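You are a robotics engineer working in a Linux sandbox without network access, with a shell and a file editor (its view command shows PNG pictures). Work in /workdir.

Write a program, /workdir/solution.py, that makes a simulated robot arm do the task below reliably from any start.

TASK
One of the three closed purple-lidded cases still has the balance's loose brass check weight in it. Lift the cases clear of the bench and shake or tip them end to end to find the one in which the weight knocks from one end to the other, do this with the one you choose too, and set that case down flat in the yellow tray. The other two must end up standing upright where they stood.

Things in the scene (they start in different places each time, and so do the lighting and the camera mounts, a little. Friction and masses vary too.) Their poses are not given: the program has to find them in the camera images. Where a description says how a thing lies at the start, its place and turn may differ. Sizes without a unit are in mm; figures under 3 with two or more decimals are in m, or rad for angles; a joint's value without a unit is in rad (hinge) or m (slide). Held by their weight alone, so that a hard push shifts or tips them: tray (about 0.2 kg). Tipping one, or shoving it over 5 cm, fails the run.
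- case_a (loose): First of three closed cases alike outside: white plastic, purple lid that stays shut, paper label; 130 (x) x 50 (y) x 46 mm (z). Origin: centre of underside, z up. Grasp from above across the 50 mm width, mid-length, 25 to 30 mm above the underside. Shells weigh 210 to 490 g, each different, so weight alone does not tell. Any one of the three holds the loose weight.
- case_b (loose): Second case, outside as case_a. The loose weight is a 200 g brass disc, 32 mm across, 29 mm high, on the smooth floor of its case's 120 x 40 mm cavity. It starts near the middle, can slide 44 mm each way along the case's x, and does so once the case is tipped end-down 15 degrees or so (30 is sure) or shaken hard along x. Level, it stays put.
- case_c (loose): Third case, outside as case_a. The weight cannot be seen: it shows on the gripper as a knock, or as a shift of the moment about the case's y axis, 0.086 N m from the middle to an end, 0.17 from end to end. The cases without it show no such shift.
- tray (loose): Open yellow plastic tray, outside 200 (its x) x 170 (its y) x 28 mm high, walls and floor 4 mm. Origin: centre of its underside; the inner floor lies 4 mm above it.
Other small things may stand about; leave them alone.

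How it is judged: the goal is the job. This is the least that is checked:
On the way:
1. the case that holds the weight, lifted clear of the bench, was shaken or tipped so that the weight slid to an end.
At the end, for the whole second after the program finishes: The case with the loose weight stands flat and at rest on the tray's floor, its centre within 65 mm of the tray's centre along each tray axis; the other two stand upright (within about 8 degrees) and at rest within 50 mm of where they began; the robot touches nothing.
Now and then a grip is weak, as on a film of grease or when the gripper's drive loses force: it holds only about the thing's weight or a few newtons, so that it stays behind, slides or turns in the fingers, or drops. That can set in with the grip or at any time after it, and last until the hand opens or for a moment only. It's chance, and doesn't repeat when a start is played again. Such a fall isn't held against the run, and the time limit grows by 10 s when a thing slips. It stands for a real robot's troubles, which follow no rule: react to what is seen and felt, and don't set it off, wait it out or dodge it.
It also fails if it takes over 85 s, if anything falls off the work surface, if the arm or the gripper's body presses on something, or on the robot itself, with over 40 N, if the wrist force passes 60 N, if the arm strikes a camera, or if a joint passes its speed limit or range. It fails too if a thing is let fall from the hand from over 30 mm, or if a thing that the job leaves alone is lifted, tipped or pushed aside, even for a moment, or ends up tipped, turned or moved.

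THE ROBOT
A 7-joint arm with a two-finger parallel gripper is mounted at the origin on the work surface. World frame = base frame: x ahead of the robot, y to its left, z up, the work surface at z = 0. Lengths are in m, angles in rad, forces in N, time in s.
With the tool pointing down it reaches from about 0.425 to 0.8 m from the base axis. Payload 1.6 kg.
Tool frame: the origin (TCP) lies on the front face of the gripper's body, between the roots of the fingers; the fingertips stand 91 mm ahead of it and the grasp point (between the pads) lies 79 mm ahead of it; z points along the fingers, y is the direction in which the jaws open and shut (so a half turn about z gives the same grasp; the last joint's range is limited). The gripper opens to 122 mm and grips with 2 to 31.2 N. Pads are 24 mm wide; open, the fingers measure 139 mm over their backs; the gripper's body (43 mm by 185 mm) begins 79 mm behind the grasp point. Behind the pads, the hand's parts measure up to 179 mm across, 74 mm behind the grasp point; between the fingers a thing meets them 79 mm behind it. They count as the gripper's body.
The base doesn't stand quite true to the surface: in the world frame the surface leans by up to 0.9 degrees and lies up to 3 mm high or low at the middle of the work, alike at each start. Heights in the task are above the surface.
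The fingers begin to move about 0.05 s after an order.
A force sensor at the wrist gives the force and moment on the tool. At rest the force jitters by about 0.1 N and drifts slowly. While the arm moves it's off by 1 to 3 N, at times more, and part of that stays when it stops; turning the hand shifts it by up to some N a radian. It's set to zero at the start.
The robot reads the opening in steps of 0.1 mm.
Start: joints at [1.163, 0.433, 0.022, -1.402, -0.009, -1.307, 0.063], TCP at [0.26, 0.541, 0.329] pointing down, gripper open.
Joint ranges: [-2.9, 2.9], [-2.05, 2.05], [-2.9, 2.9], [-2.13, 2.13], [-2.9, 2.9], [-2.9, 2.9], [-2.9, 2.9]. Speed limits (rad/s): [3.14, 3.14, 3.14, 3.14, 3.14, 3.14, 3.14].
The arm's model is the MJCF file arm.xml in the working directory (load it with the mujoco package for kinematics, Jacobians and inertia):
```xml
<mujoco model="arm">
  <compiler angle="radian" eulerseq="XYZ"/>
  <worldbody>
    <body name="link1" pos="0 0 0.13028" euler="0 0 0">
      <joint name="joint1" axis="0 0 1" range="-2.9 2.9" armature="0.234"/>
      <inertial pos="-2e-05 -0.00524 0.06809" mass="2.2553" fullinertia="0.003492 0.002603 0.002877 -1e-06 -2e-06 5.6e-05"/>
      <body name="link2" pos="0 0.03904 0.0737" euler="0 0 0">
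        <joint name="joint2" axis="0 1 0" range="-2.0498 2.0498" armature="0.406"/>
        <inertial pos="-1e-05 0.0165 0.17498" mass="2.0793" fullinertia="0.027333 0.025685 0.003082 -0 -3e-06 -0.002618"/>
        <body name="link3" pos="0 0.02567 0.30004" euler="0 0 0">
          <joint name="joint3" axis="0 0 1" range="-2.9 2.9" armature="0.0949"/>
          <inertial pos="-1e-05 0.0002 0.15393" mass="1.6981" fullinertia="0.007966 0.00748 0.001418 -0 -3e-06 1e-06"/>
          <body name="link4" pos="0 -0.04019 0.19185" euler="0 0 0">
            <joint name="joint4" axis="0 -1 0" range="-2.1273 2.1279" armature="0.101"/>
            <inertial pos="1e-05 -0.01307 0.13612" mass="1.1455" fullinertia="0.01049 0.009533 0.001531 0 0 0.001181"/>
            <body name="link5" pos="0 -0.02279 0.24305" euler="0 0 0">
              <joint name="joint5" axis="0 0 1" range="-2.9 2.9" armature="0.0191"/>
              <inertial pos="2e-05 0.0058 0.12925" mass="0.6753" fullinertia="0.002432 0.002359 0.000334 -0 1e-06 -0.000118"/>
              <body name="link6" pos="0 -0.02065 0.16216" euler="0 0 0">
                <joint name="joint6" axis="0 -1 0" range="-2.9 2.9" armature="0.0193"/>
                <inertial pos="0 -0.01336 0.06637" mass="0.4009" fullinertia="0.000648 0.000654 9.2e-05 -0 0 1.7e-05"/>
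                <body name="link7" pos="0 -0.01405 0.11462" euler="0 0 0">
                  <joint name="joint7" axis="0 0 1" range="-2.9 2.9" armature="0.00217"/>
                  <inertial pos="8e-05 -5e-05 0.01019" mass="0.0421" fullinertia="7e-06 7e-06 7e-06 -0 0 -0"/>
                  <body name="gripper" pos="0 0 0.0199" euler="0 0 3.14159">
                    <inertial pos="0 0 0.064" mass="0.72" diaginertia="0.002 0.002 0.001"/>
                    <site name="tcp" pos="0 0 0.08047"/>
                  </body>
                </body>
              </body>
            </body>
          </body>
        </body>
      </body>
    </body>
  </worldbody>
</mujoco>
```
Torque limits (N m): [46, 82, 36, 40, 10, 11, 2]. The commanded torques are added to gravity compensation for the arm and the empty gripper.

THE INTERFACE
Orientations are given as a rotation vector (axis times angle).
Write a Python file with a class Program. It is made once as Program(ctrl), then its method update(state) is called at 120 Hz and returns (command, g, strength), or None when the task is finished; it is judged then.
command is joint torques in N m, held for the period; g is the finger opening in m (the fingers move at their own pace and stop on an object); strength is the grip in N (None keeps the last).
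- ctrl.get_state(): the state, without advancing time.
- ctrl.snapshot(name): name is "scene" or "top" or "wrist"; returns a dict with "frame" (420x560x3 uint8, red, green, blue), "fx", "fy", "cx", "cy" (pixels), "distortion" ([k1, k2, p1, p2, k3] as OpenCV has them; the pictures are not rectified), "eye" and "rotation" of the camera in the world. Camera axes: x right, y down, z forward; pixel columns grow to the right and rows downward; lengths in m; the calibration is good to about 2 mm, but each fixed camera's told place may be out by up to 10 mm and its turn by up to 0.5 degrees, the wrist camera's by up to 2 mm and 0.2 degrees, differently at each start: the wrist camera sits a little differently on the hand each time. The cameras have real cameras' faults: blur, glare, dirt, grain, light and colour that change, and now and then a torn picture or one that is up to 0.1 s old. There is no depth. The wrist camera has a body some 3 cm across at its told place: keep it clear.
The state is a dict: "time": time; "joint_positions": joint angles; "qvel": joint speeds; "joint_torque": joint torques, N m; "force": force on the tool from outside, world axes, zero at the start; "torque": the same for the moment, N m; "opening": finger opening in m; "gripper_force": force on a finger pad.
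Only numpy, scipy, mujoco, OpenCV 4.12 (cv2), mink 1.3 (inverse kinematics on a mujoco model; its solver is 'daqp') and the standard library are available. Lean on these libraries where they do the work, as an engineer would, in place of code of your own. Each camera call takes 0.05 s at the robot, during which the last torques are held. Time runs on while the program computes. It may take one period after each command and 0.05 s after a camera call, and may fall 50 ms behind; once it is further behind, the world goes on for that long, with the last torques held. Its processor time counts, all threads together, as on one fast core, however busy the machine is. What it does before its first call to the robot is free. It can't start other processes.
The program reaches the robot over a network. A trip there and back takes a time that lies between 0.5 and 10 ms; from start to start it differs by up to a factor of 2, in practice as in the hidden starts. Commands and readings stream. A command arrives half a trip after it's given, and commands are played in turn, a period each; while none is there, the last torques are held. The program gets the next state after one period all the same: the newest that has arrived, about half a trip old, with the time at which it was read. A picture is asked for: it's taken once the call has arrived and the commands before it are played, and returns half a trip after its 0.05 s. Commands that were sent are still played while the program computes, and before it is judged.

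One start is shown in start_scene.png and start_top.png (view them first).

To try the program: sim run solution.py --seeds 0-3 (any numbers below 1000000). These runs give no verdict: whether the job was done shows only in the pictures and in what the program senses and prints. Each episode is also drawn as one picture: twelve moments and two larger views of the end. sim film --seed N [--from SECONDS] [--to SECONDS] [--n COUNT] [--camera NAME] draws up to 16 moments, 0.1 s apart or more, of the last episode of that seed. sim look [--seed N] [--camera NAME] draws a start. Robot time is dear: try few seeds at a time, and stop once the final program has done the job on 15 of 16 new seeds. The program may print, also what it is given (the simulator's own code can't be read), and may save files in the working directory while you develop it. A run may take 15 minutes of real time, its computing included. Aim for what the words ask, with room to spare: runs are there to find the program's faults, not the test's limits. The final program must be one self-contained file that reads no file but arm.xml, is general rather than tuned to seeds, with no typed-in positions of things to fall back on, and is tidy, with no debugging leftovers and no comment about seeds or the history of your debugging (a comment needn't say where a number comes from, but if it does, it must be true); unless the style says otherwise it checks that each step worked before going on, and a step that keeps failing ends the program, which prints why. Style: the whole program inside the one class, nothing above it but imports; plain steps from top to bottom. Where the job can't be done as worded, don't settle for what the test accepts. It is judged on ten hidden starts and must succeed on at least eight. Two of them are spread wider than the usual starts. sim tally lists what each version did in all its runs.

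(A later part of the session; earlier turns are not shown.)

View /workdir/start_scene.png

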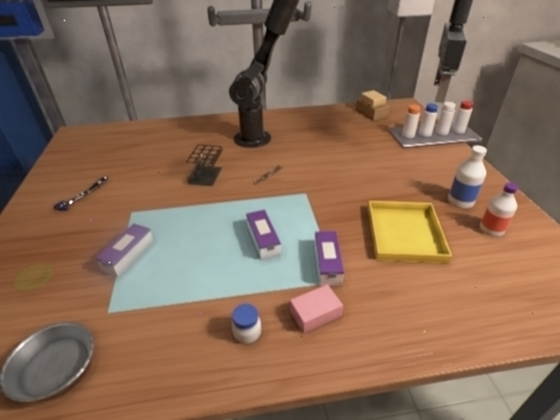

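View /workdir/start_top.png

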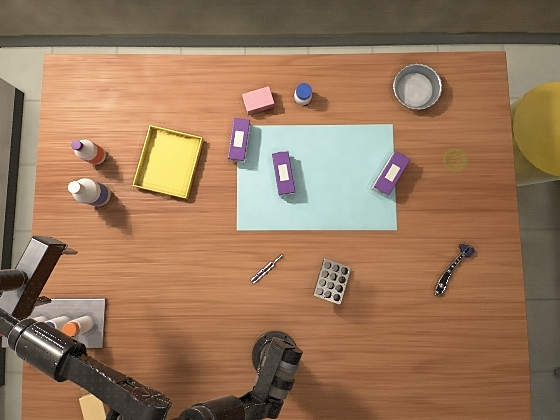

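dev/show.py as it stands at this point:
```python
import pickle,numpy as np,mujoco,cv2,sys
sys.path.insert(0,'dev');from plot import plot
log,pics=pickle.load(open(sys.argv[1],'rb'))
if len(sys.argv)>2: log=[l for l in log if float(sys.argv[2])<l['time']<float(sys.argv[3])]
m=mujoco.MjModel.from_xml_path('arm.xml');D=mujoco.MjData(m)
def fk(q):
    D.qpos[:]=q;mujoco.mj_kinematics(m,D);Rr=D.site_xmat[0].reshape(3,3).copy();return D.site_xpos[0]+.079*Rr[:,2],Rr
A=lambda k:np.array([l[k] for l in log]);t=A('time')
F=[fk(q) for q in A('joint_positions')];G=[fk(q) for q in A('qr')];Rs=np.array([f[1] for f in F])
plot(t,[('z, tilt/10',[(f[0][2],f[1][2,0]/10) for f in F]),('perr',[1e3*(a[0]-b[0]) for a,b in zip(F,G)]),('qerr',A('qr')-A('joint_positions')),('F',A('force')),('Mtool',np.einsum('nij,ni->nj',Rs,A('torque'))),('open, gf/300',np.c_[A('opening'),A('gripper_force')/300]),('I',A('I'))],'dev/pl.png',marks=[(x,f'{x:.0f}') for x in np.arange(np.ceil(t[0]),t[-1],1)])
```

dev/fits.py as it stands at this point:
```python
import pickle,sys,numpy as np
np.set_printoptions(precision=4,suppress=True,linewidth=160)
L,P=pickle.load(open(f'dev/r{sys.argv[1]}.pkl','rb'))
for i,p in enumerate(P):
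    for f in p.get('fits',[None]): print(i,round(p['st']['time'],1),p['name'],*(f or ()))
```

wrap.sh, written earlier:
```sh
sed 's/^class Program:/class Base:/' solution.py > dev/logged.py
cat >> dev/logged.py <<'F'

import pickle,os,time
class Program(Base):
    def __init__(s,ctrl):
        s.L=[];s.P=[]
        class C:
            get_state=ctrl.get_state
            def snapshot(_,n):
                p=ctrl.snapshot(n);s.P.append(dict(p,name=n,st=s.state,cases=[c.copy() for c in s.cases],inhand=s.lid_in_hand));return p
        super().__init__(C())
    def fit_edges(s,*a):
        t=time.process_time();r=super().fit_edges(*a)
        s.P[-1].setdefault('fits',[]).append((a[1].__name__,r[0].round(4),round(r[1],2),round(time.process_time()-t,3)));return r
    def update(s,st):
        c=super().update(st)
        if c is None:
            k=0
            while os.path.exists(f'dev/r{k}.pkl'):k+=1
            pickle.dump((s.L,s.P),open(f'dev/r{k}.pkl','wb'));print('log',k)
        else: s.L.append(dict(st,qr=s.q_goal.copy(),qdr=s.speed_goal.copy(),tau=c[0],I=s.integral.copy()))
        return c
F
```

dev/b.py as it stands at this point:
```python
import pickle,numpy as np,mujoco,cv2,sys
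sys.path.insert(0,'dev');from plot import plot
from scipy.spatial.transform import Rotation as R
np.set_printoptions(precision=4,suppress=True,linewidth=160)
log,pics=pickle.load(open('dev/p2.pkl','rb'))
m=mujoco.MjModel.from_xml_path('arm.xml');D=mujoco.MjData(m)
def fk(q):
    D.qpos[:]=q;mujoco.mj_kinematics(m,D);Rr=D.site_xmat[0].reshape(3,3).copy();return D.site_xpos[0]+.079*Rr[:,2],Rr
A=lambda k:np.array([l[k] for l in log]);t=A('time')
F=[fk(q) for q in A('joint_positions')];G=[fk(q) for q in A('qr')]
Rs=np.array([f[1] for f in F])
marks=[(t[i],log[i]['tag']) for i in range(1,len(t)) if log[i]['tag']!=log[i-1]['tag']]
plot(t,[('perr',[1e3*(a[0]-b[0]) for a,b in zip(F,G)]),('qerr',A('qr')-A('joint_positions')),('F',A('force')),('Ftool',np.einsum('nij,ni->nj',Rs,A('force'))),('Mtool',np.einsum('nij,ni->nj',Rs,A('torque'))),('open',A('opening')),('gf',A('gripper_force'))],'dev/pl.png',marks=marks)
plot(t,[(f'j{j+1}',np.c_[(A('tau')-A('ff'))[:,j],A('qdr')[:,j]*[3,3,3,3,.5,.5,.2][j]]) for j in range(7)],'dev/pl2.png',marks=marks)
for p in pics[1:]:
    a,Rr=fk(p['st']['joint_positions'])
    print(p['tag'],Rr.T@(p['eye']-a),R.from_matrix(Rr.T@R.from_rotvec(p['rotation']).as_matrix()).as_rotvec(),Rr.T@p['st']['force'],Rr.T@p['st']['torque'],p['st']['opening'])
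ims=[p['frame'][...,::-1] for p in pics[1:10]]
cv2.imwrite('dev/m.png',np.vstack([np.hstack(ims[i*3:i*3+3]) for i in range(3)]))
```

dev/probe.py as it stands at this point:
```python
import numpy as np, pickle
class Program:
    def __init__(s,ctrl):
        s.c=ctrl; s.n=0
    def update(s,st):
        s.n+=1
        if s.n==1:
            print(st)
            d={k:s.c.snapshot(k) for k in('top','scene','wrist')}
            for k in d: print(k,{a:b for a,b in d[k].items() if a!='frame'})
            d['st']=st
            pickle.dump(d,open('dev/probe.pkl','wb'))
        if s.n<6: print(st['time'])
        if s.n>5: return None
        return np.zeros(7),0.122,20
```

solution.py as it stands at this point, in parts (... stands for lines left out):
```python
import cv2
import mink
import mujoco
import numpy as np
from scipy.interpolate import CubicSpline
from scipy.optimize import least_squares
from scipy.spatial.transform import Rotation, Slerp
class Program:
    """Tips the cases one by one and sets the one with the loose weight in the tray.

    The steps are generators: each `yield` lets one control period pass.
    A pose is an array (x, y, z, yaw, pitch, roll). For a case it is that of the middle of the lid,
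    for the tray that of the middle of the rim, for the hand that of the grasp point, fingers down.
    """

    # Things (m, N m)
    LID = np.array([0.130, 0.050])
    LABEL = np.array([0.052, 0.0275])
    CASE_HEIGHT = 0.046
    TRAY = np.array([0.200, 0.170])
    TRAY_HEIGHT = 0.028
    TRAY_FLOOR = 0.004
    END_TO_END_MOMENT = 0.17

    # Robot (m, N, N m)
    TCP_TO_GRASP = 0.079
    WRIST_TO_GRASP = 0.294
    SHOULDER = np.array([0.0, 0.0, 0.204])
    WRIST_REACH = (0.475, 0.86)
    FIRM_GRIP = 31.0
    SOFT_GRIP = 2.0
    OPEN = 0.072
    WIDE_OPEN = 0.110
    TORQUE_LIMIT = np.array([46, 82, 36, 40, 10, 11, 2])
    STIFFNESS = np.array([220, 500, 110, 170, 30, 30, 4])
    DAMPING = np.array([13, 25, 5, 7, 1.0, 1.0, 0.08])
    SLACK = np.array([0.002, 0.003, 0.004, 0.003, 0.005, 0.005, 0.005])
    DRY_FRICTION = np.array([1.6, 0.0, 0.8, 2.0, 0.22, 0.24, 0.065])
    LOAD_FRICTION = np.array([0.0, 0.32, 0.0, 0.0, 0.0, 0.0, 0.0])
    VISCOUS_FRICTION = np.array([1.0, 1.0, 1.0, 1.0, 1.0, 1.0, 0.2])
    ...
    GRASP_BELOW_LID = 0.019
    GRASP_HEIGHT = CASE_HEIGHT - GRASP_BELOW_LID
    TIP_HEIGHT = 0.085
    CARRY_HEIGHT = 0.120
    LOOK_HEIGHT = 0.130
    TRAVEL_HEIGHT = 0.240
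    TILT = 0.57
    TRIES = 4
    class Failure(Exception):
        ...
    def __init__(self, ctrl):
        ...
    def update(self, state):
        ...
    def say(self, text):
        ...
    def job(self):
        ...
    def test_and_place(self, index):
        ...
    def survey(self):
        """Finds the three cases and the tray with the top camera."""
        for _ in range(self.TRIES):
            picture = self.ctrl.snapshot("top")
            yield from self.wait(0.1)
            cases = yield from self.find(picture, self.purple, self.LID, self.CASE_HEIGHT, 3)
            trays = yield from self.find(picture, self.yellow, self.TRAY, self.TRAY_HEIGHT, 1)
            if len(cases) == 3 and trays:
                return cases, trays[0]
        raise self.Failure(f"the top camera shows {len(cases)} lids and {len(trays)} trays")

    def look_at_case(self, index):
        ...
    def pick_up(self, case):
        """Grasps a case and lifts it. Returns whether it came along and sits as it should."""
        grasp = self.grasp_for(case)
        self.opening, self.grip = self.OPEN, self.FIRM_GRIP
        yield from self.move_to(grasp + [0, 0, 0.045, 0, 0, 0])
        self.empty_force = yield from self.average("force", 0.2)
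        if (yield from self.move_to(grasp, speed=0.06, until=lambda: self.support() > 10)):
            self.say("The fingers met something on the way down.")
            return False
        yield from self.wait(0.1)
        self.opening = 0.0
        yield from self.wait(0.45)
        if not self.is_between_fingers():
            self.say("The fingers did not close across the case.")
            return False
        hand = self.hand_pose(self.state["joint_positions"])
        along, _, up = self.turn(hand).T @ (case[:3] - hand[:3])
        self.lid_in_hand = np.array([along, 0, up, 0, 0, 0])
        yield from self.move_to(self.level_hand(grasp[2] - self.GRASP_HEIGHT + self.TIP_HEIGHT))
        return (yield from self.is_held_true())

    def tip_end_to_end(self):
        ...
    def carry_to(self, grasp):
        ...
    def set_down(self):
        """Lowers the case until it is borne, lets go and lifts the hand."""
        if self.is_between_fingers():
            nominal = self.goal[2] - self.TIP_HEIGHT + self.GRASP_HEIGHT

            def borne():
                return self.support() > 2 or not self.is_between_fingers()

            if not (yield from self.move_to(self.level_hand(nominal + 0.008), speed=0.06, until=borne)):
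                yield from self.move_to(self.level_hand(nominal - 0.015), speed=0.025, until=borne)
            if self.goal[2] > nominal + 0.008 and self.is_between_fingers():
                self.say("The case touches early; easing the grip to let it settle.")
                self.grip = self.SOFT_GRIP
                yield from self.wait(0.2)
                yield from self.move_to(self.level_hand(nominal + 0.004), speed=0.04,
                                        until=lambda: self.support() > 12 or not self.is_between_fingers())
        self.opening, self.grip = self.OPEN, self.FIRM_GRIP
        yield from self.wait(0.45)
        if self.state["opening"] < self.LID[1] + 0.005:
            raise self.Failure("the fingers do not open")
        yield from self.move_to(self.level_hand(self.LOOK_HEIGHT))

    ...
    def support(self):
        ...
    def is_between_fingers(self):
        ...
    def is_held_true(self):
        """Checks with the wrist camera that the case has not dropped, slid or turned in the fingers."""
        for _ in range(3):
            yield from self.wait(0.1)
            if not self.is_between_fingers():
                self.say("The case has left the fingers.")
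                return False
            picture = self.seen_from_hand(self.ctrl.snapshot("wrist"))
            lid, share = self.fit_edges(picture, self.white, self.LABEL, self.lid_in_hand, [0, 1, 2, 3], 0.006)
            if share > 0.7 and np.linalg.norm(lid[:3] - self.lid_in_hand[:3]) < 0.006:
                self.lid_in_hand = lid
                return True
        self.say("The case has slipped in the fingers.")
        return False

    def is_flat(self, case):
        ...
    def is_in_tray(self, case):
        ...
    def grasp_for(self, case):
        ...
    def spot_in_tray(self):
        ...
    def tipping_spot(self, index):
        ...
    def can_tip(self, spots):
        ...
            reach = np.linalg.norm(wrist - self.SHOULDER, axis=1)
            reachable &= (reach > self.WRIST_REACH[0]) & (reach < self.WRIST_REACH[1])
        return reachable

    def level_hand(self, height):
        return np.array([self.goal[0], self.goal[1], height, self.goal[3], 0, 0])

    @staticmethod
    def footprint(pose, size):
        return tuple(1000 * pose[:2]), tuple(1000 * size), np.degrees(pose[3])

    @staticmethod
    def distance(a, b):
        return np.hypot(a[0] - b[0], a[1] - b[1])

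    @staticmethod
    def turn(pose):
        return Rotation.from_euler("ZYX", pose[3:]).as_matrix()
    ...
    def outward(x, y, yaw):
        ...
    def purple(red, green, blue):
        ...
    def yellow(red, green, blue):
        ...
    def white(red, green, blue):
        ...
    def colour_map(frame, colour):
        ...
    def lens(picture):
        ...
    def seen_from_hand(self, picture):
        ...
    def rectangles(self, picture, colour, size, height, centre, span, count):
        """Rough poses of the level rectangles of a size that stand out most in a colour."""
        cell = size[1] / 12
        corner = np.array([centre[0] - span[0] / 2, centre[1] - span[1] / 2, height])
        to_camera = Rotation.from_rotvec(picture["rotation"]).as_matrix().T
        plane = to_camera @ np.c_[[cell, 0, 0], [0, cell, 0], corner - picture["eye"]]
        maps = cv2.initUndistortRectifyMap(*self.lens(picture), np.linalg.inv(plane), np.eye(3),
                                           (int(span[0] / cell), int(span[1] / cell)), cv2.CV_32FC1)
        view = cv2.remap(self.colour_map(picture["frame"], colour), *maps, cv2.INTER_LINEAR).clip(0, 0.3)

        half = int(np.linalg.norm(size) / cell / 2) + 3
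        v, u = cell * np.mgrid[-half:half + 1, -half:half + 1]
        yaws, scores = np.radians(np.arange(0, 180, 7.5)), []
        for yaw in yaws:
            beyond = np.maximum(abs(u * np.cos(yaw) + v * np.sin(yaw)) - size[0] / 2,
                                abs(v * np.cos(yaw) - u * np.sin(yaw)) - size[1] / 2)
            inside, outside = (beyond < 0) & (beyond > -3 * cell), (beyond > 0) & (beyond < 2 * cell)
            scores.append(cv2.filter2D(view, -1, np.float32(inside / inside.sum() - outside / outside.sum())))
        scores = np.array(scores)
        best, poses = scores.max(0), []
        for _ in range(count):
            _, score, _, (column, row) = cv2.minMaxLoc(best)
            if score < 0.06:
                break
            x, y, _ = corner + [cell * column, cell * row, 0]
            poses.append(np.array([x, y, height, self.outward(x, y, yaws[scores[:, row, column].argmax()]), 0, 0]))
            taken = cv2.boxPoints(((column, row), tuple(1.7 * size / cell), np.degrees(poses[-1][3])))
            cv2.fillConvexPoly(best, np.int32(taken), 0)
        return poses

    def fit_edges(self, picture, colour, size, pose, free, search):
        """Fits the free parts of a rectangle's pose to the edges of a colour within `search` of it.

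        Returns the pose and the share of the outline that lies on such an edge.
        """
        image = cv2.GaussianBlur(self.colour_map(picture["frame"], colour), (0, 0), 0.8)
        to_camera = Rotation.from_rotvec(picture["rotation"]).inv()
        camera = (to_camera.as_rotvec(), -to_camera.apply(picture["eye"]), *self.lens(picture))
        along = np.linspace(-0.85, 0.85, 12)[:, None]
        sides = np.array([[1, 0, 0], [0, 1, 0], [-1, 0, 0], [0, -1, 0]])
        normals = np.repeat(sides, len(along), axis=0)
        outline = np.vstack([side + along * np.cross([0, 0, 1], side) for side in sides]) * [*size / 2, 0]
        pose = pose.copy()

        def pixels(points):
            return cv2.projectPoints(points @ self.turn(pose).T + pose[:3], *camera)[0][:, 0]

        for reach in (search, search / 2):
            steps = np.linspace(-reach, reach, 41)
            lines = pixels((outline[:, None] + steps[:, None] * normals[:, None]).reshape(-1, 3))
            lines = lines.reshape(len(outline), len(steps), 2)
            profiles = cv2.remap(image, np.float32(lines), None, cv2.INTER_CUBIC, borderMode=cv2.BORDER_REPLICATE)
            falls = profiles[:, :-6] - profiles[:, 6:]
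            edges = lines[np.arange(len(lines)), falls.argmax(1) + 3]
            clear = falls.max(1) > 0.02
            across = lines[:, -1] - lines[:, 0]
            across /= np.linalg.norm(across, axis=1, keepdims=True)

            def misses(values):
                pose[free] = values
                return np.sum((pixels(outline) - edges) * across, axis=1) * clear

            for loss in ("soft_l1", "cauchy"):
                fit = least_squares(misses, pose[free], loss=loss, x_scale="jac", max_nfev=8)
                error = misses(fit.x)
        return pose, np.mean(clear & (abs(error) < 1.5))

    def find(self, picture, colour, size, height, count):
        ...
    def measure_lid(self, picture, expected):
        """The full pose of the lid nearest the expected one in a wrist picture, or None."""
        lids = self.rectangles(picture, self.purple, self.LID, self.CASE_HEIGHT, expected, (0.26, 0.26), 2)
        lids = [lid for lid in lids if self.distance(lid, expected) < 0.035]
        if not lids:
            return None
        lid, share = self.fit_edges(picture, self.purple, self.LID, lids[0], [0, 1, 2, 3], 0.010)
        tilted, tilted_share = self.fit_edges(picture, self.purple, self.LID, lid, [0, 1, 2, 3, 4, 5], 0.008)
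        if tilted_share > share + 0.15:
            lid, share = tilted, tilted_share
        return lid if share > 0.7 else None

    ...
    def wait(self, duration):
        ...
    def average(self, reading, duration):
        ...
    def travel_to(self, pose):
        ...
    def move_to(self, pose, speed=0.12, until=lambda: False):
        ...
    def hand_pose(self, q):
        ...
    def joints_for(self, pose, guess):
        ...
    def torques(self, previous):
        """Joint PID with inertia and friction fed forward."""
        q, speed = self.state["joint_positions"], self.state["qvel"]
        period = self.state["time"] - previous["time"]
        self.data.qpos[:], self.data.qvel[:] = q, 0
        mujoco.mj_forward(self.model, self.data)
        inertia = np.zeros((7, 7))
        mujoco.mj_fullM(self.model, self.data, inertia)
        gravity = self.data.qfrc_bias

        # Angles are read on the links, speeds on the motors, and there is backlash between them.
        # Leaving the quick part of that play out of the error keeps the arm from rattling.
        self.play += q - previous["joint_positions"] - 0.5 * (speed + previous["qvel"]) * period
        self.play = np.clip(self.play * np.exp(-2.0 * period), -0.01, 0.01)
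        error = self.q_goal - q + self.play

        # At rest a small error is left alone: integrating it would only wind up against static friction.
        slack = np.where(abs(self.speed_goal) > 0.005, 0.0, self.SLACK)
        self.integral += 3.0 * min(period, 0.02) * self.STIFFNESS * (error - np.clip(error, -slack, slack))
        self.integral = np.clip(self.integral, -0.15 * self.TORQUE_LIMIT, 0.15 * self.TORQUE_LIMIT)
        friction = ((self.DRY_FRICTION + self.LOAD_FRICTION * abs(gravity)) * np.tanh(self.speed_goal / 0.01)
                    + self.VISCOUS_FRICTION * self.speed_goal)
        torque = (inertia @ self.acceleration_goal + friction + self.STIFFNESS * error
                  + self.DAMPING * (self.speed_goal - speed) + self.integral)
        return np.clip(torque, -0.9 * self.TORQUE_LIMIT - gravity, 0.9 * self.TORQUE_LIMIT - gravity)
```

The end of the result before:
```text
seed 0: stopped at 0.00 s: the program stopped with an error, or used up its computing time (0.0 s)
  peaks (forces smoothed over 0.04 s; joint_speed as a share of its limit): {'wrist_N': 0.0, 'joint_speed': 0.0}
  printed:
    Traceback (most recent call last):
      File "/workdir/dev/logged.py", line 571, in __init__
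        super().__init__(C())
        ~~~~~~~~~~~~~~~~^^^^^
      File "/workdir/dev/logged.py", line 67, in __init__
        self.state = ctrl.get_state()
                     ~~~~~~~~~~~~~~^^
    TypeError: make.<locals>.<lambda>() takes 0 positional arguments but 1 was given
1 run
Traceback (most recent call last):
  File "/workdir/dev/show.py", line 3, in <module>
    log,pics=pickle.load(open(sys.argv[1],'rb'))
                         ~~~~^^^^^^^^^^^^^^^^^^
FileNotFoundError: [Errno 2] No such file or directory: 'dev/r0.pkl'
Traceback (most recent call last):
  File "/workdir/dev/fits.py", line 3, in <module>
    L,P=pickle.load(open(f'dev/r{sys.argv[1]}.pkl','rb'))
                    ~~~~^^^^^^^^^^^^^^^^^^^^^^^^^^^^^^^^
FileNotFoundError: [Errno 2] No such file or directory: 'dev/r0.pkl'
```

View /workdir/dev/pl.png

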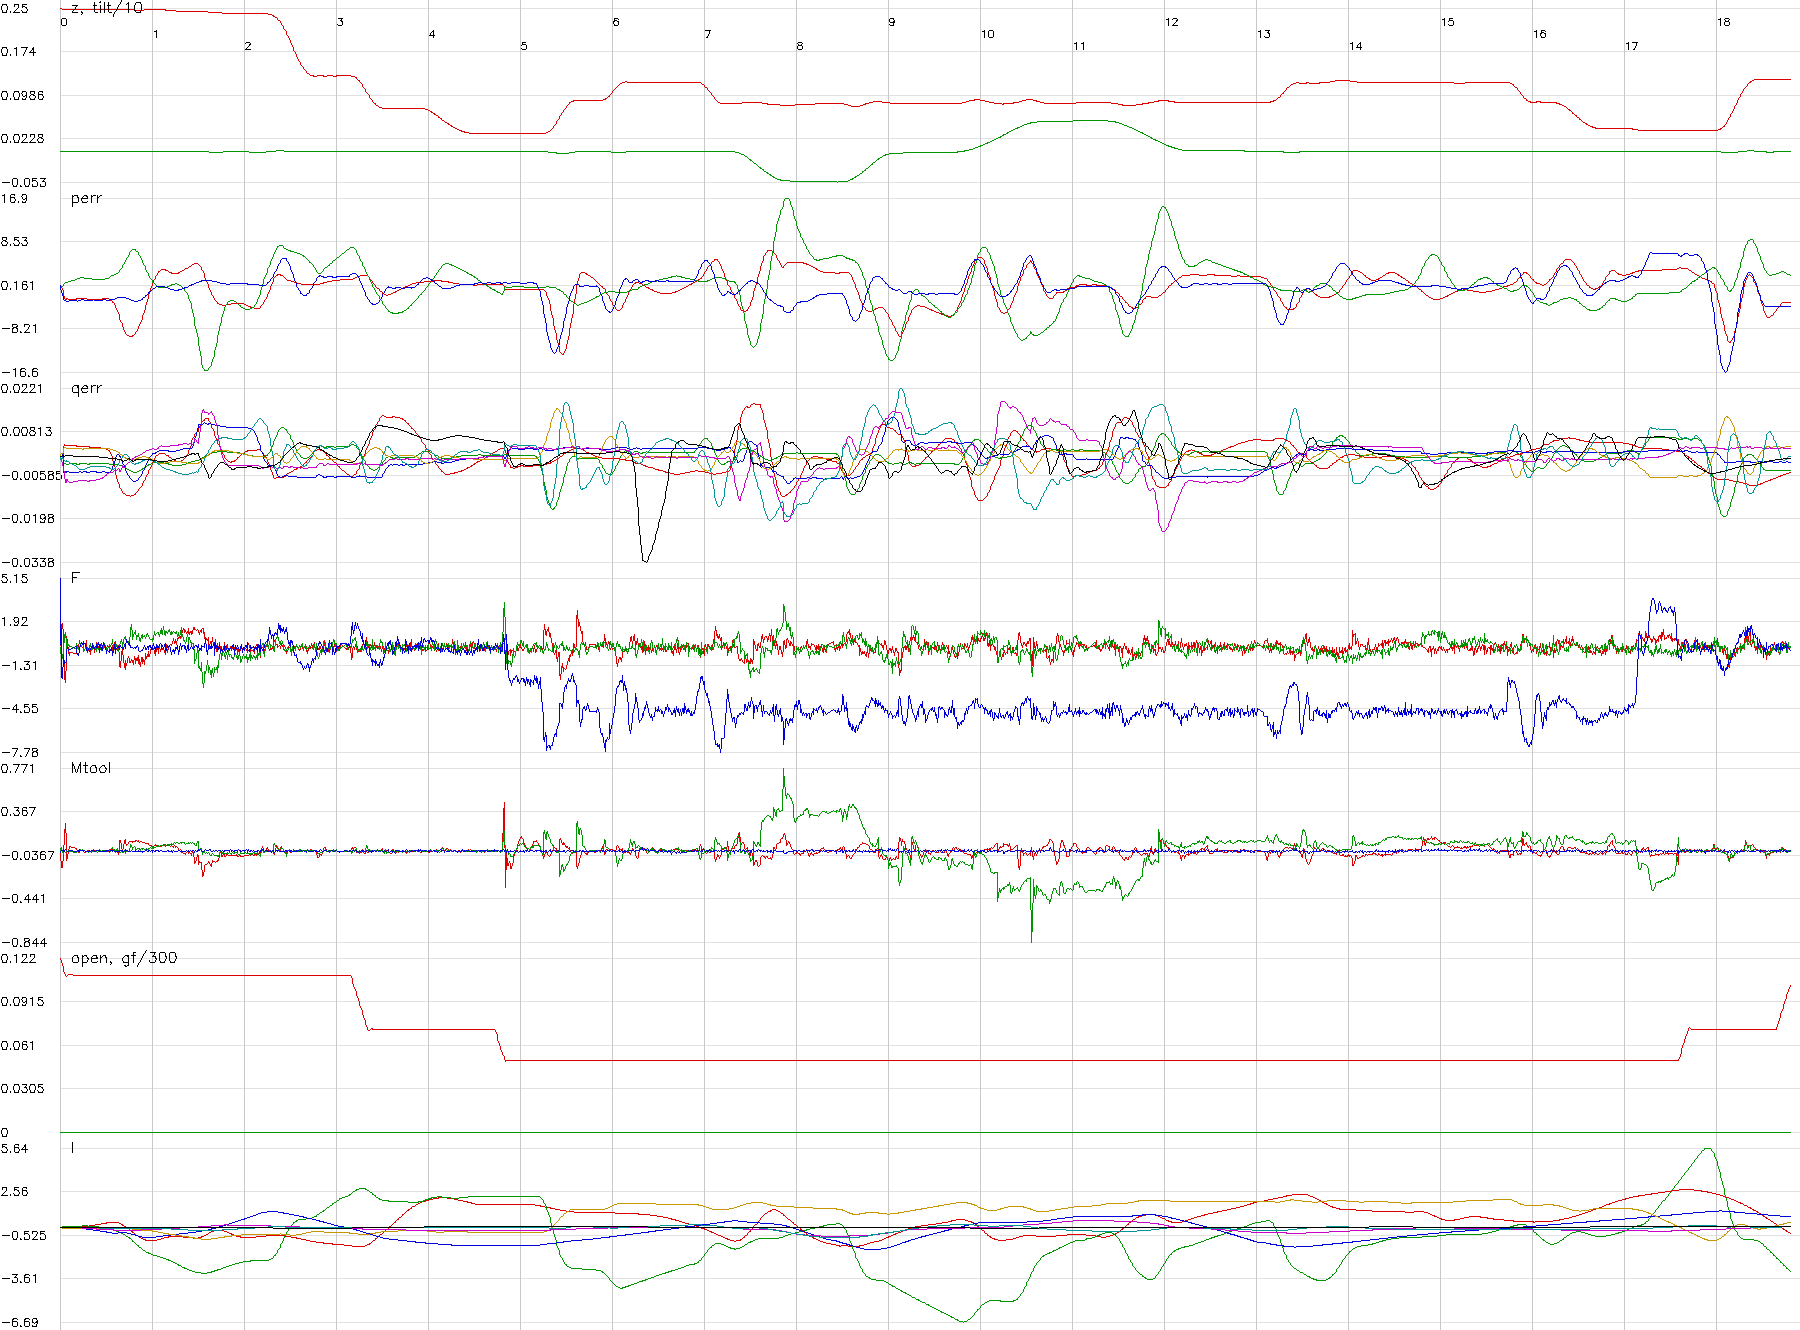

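```bash
cd /workdir; sed -i 's/get_state=ctrl.get_state/get_state=staticmethod(ctrl.get_state)/' dev/wrap.sh; sh dev/wrap.sh; sim run dev/logged.py --seeds 0; python dev/show.py dev/r0.pkl; python dev/fits.py 0
```

View /workdir/dev/pl.png

```text
seed 0: ran (26.82 s, 0.15 s of it while the program computed)
  peaks (forces smoothed over 0.04 s; joint_speed as a share of its limit): {'wrist_N': 9.95, 'joint_speed': 0.43}
  printed:
      5.5 s  The case has slipped in the fingers.
      8.3 s  Case 1 is not dealt with yet; taking it again.
     11.2 s  The case has slipped in the fingers.
     14.1 s  Case 1 is not dealt with yet; taking it again.
     16.9 s  The case has slipped in the fingers.
     19.7 s  Case 1 is not dealt with yet; taking it again.
     22.6 s  The case has slipped in the fingers.
     25.4 s  Case 1 is not dealt with yet; taking it again.
     25.4 s  Stopped: case 1 was not tested and placed in 4 tries
    log 0
seed 0 drawn, picture: /workdir/pics/film_4_0.png
1 run
0 0.1 top purple [ 0.5912 -0.1661  0.046   0.0701  0.      0.    ] 1.0 0.014
0 0.1 top purple [ 0.5533 -0.3285  0.046  -0.4118  0.      0.    ] 0.9 0.016
0 0.1 top purple [ 0.6351  0.1366  0.046  -0.2982  0.      0.    ] 0.58 0.016
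0 0.1 top yellow [ 0.48    0.3243  0.028  -0.1354  0.      0.    ] 0.81 0.013
1 2.7 wrist purple [ 0.6308  0.1358  0.0502 -0.3058  0.      0.    ] 1.0 0.02
1 2.7 wrist purple [ 0.6312  0.1358  0.0536 -0.3028 -0.0481  0.006 ] 1.0 0.02
2 5.3 wrist white [-0.0047  0.0001  0.0115 -0.0017  0.      0.    ] 1.0 0.012
3 5.5 wrist white [-0.0046  0.0001  0.0117 -0.0004  0.      0.    ] 1.0 0.016
4 5.5 wrist white [-0.0047  0.0001  0.0117 -0.0016  0.      0.    ] 1.0 0.012
5 8.3 wrist purple [ 0.6314  0.1388  0.0499 -0.2997  0.      0.    ] 0.98 0.016
5 8.3 wrist purple [ 0.6318  0.1388  0.0528 -0.2981 -0.0361  0.0138] 0.98 0.016
6 10.9 wrist white [-0.0066  0.      0.0107  0.0022  0.      0.    ] 1.0 0.012
7 11.1 wrist white [-0.0066  0.0001  0.0108  0.0028  0.      0.    ] 1.0 0.012
8 11.2 wrist white [-0.0068  0.      0.0105  0.0014  0.      0.    ] 1.0 0.012
9 14.1 wrist purple [ 0.6309  0.141   0.0507 -0.2967  0.      0.    ] 0.96 0.02
9 14.1 wrist purple [ 0.6311  0.1411  0.0525 -0.2953 -0.0313 -0.0064] 0.96 0.016
10 16.7 wrist white [-0.0051  0.0001  0.0105 -0.001   0.      0.    ] 1.0 0.012
11 16.8 wrist white [-0.0052  0.      0.0104  0.0012  0.      0.    ] 1.0 0.016
12 16.9 wrist white [-0.005   0.      0.0106 -0.0008  0.      0.    ] 1.0 0.015
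13 19.7 wrist purple [ 0.6318  0.1428  0.0502 -0.2926  0.      0.    ] 0.98 0.016
13 19.7 wrist purple [ 0.6321  0.1428  0.0527 -0.2915 -0.0347 -0.0129] 0.98 0.016
14 22.3 wrist white [-0.0065 -0.0001  0.0082  0.0009  0.      0.    ] 1.0 0.012
15 22.4 wrist white [-0.0065 -0.0001  0.0082  0.      0.      0.    ] 1.0 0.012
16 22.6 wrist white [-0.0065 -0.      0.0082  0.0016  0.      0.    ] 1.0 0.016
17 25.4 wrist purple [ 0.6324  0.1433  0.0499 -0.2922  0.      0.    ] 0.96 0.012
17 25.4 wrist purple [ 0.6327  0.1434  0.0524 -0.2883 -0.0355 -0.013 ] 0.96 0.016
```

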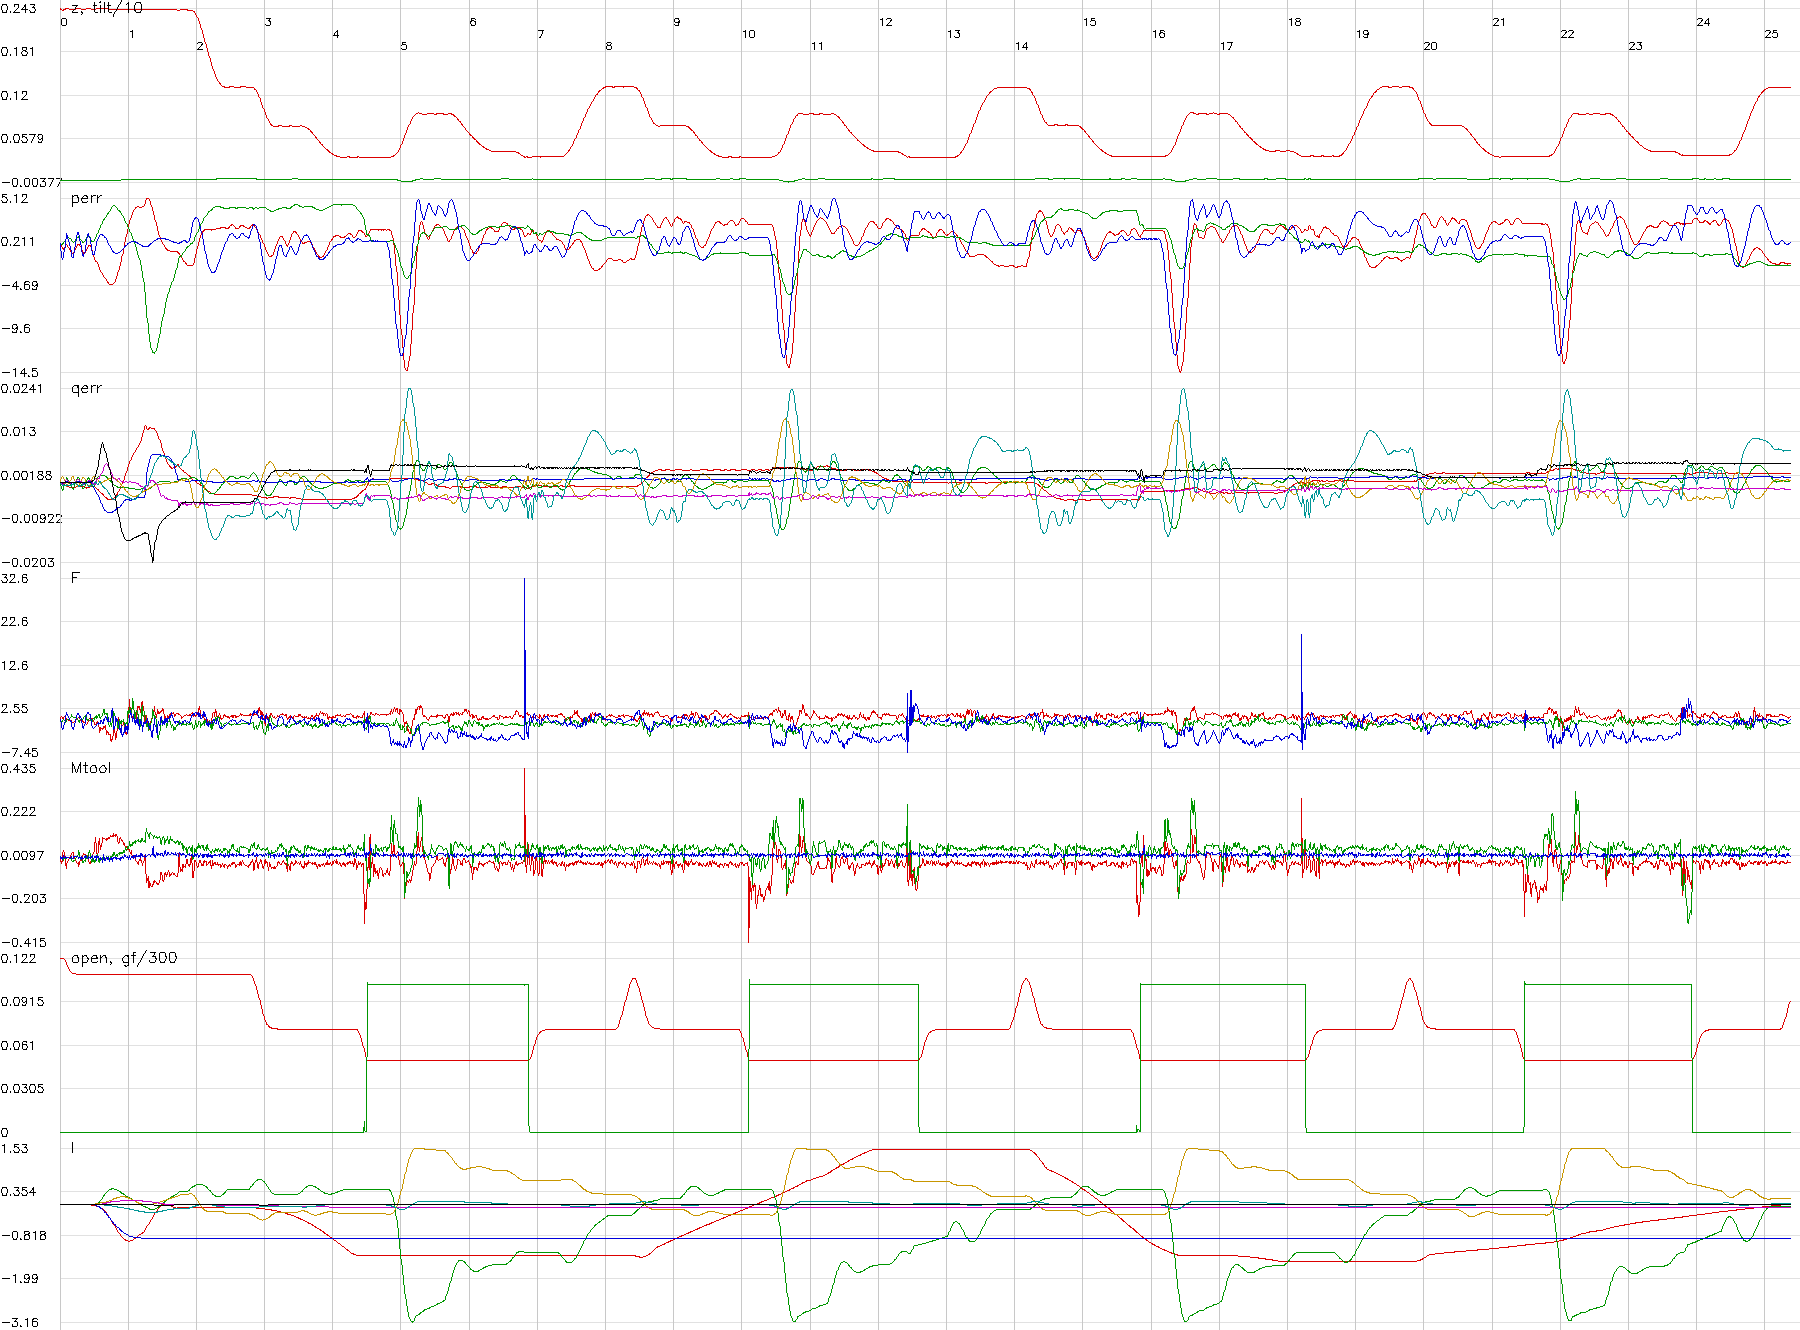

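```bash
cd /workdir; cat > dev/e.py <<'E'
import pickle,numpy as np,cv2,sys
sys.path.insert(0,'.');from solution import Program as P
np.set_printoptions(precision=4,suppress=True,linewidth=160)
L,pics=pickle.load(open('dev/r0.pkl','rb'));_,p2=pickle.load(open('dev/p2.pkl','rb'))
a=pics[1]['frame'][110:330,240:370];f=P.colour_map(a,P.purple);g=a.astype('f4');lin=(g[...,0]+g[...,2])/2-g[...,1]
ims=[a[...,::-1],cv2.cvtColor(np.clip(f*400+60,0,255).astype('u1'),8),cv2.cvtColor(np.clip(lin*2+60,0,255).astype('u1'),8),pics[0]['frame'][100:155,225:258,::-1].repeat(4,0).repeat(4,1)]
cv2.imwrite('dev/m.png',cv2.resize(np.hstack(ims),None,fx=3.5,fy=3.5,interpolation=0))
s=P.__new__(P)
lin=lambda r,g,b:((r+b)/2-g)/255
for p in p2[1:]+[pics[1]]:
    if p.get('tag','hove')[:4] not in('hove','abov'):continue
    i=int(p.get('tag','0')[-1]);c=np.array([[.6295,.1356,.046,-.305,0,0],[.586,-.1662,.046,.085,0,0],[.549,-.3289,.046,-.411,0,0]][i])
    print(p['eye'][2].round(3),*[s.fit_edges(p,col,z,c,[0,1,2,3],.005)[0][:3] for col,z in((P.purple,P.LID),(lin,P.LID),(P.white,P.LABEL),(lambda r,g,b:-lin(r,g,b),P.LABEL))])
E
python dev/e.py
```

View /workdir/dev/m.png

```text
0.379 [0.6313 0.1359 0.0548] [0.6297 0.1361 0.0484] [0.6274 0.1363 0.0416] [0.6273 0.1362 0.0414]
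0.27 [0.6305 0.1356 0.0497] [0.6295 0.1358 0.0477] [0.626  0.1362 0.0399] [0.6261 0.1362 0.0395]
0.219 [0.6305 0.1355 0.049 ] [0.6296 0.1356 0.0474] [0.6269 0.1359 0.0427] [0.6267 0.1359 0.0424]
0.27 [ 0.5873 -0.1657  0.0505] [ 0.5863 -0.1659  0.0484] [ 0.5828 -0.1671  0.0405] [ 0.5831 -0.1671  0.0409]
0.22 [ 0.5871 -0.166   0.0494] [ 0.5864 -0.1661  0.0481] [ 0.5831 -0.1669  0.0419] [ 0.5833 -0.167   0.0424]
0.27 [ 0.5505 -0.3291  0.0503] [ 0.5494 -0.3288  0.0484] [ 0.5468 -0.3282  0.043 ] [ 0.5467 -0.3283  0.0429]
0.22 [ 0.5501 -0.3295  0.049 ] [ 0.5491 -0.3288  0.0476] [ 0.5467 -0.3282  0.0436] [ 0.5466 -0.3282  0.0434]
0.272 [0.6307 0.1357 0.0502] [0.6294 0.1359 0.0471] [0.6262 0.1359 0.0398] [0.6262 0.136  0.0399]
```

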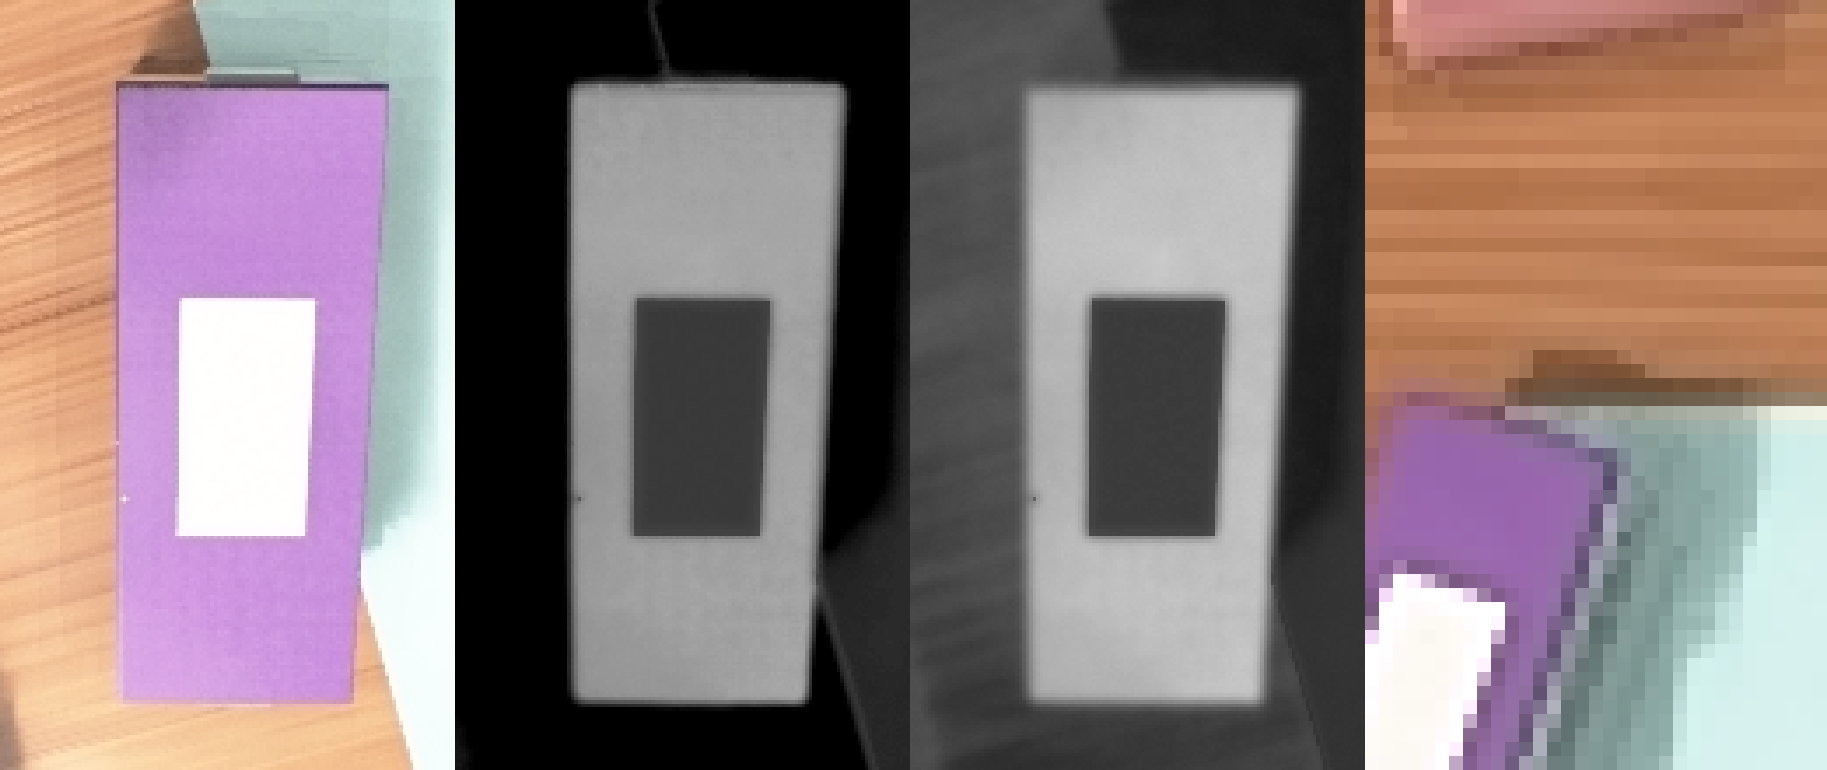

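```bash
cd /workdir; python - <<'E'
import re
s=open('solution.py').read()
a=s.index("    @staticmethod\n    def purple");b=s.index("    @staticmethod\n    def lens")
s=s[:a]+s[b:]
s=s.replace("self.purple","self.PURPLE").replace("self.yellow","self.YELLOW").replace("self.white","self.WHITE")
s=s.replace("LABEL = np.array([0.052, 0.0275])","LABEL = np.array([0.0505, 0.027])")
s=s.replace("    END_TO_END_MOMENT = 0.17\n","""    END_TO_END_MOMENT = 0.17
    TYPICAL_WEIGHT = 4.2

    # Weights of red, green and blue that make a colour stand out
    PURPLE = np.float32([0.45, -1.0, 0.55])
    YELLOW = np.float32([-0.35, 1.0, -0.65])
    WHITE = np.float32([0.0, 1.0, 0.0])
""").replace("# Things (m, N m)","# Things (m, N, N m)")
s=s.replace('''        view = cv2.remap(self.colour_map(picture["frame"], colour), *maps, cv2.INTER_LINEAR).clip(0, 0.3)
''','''        view = np.float32(cv2.remap(picture["frame"], *maps, cv2.INTER_LINEAR))
        view = np.clip(view @ colour / (view.max(2) + 20), 0, 0.3)
''')
s=s.replace('self.colour_map(picture["frame"], colour), (0, 0)','np.float32(picture["frame"]) @ colour, (0, 0)').replace("falls.max(1) > 0.02","falls.max(1) > 4")
s=s.replace('''        torque = (inertia @ self.acceleration_goal + friction + self''','''        jacobian = np.zeros((3, 7))
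        tool = self.data.site("tcp")
        mujoco.mj_jac(self.model, self.data, jacobian, None, tool.xpos + self.TCP_TO_GRASP * tool.xmat[2::3],
                      self.model.body("gripper").id)
        load = self.TYPICAL_WEIGHT * jacobian[2] * self.is_between_fingers()
        torque = (inertia @ self.acceleration_goal + friction + load + self''')
s=s.replace("with inertia and friction fed","with inertia, friction and the case's weight fed")
s=s.replace("self.GRASP_HEIGHT + self.TIP_HEIGHT))","self.GRASP_HEIGHT + self.TIP_HEIGHT), speed=0.07)")
s=s.replace("speed=0.025, until","speed=0.014, until")
open('solution.py','w').write(s)
E
sed -i 's/a\[1\].__name__/a[2]/' dev/wrap.sh
cat > dev/f.py <<'E'
import pickle,numpy as np,cv2,sys,glob
sys.path.insert(0,'.');from solution import Program as P
from scipy.spatial.transform import Rotation as R
np.set_printoptions(precision=3,suppress=True,linewidth=160)
s=P.__new__(P);base=pickle.load(open('dev/probe.pkl','rb'))['top'];out=[]
for f in ['start_top.png']+[f'pics/look_{k}.png' for k in range(3,24)]:
    im=cv2.imread(f);p=dict(base,frame=im[...,::-1].copy());o=[]
    for col,z,h,n in((P.PURPLE,P.LID,.046,6),(P.YELLOW,P.TRAY,.028,2)):
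        for r in s.rectangles(p,col,z,h,(.58,0),(.7,1.3),n):
            q,sh=s.fit_edges(p,col,z,r,[0,1,3],.014);lab=s.fit_edges(p,P.WHITE,P.LABEL,q,[0,1],.006)[1] if n>2 else 0
            o.append(f'{sh:.2f}/{lab:.2f}')
            c=(np.array([[1,1,0],[1,-1,0],[-1,-1,0],[-1,1,0]])*[*z/2,0]@s.turn(q).T+q[:3]-p['eye'])@R.from_rotvec(p['rotation']).as_matrix()
            cv2.polylines(im,[np.int32(16*cv2.projectPoints(c,np.zeros(3),np.zeros(3),*s.lens(p))[0])],True,(0,0,0) if sh>.5 else (0,0,255),1,16,4)
        o.append('|')
    print(f,*o);out.append(im[50:290,60:480])
cv2.imwrite('dev/m.png',np.vstack([np.hstack(out[i*4:i*4+4]) for i in range(5)]))
E
python dev/f.py
```

View /workdir/dev/m.png

```text
start_top.png 1.00/1.00 1.00/1.00 1.00/1.00 0.35/0.27 | 1.00/0.00 |
pics/look_3.png 1.00/1.00 1.00/1.00 1.00/1.00 0.40/0.25 0.35/0.25 | 1.00/0.00 |
pics/look_4.png | 0.60/0.00 |
pics/look_5.png 1.00/1.00 1.00/1.00 1.00/1.00 0.35/0.00 0.35/0.00 | 1.00/0.00 |
pics/look_6.png 1.00/1.00 1.00/1.00 1.00/1.00 0.35/0.27 | 1.00/0.00 |
pics/look_7.png 1.00/1.00 1.00/1.00 1.00/1.00 | 1.00/0.00 |
pics/look_8.png 1.00/1.00 1.00/1.00 1.00/1.00 | 1.00/0.00 |
pics/look_9.png 1.00/1.00 1.00/1.00 1.00/1.00 0.56/0.44 0.38/0.00 | 1.00/0.00 |
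pics/look_10.png 1.00/1.00 1.00/1.00 1.00/1.00 0.35/0.25 0.35/0.00 | 1.00/0.00 |
pics/look_11.png 1.00/1.00 1.00/1.00 1.00/1.00 | 1.00/0.00 |
pics/look_12.png 1.00/1.00 1.00/1.00 1.00/1.00 | 1.00/0.00 |
pics/look_13.png 1.00/1.00 1.00/1.00 1.00/1.00 | 1.00/0.00 |
pics/look_14.png 1.00/1.00 1.00/1.00 1.00/1.00 0.42/0.19 | 1.00/0.00 |
pics/look_15.png 1.00/1.00 1.00/1.00 1.00/1.00 0.44/0.00 | 1.00/0.00 |
pics/look_16.png 1.00/1.00 1.00/1.00 1.00/1.00 | 1.00/0.00 |
pics/look_17.png 1.00/1.00 1.00/1.00 1.00/1.00 0.35/0.27 0.35/0.27 | 1.00/0.00 |
pics/look_18.png 1.00/1.00 1.00/1.00 1.00/1.00 | 1.00/0.00 |
pics/look_19.png 1.00/1.00 1.00/1.00 1.00/1.00 | 1.00/0.00 |
pics/look_20.png 1.00/1.00 1.00/1.00 1.00/1.00 0.46/0.00 | 1.00/0.00 |
pics/look_21.png 1.00/1.00 1.00/1.00 1.00/1.00 0.35/0.00 | 0.52/0.00 |
pics/look_22.png 1.00/1.00 1.00/1.00 1.00/1.00 0.48/0.46 | 1.00/0.00 |
pics/look_23.png 1.00/1.00 1.00/1.00 1.00/1.00 | 1.00/0.00 |
```

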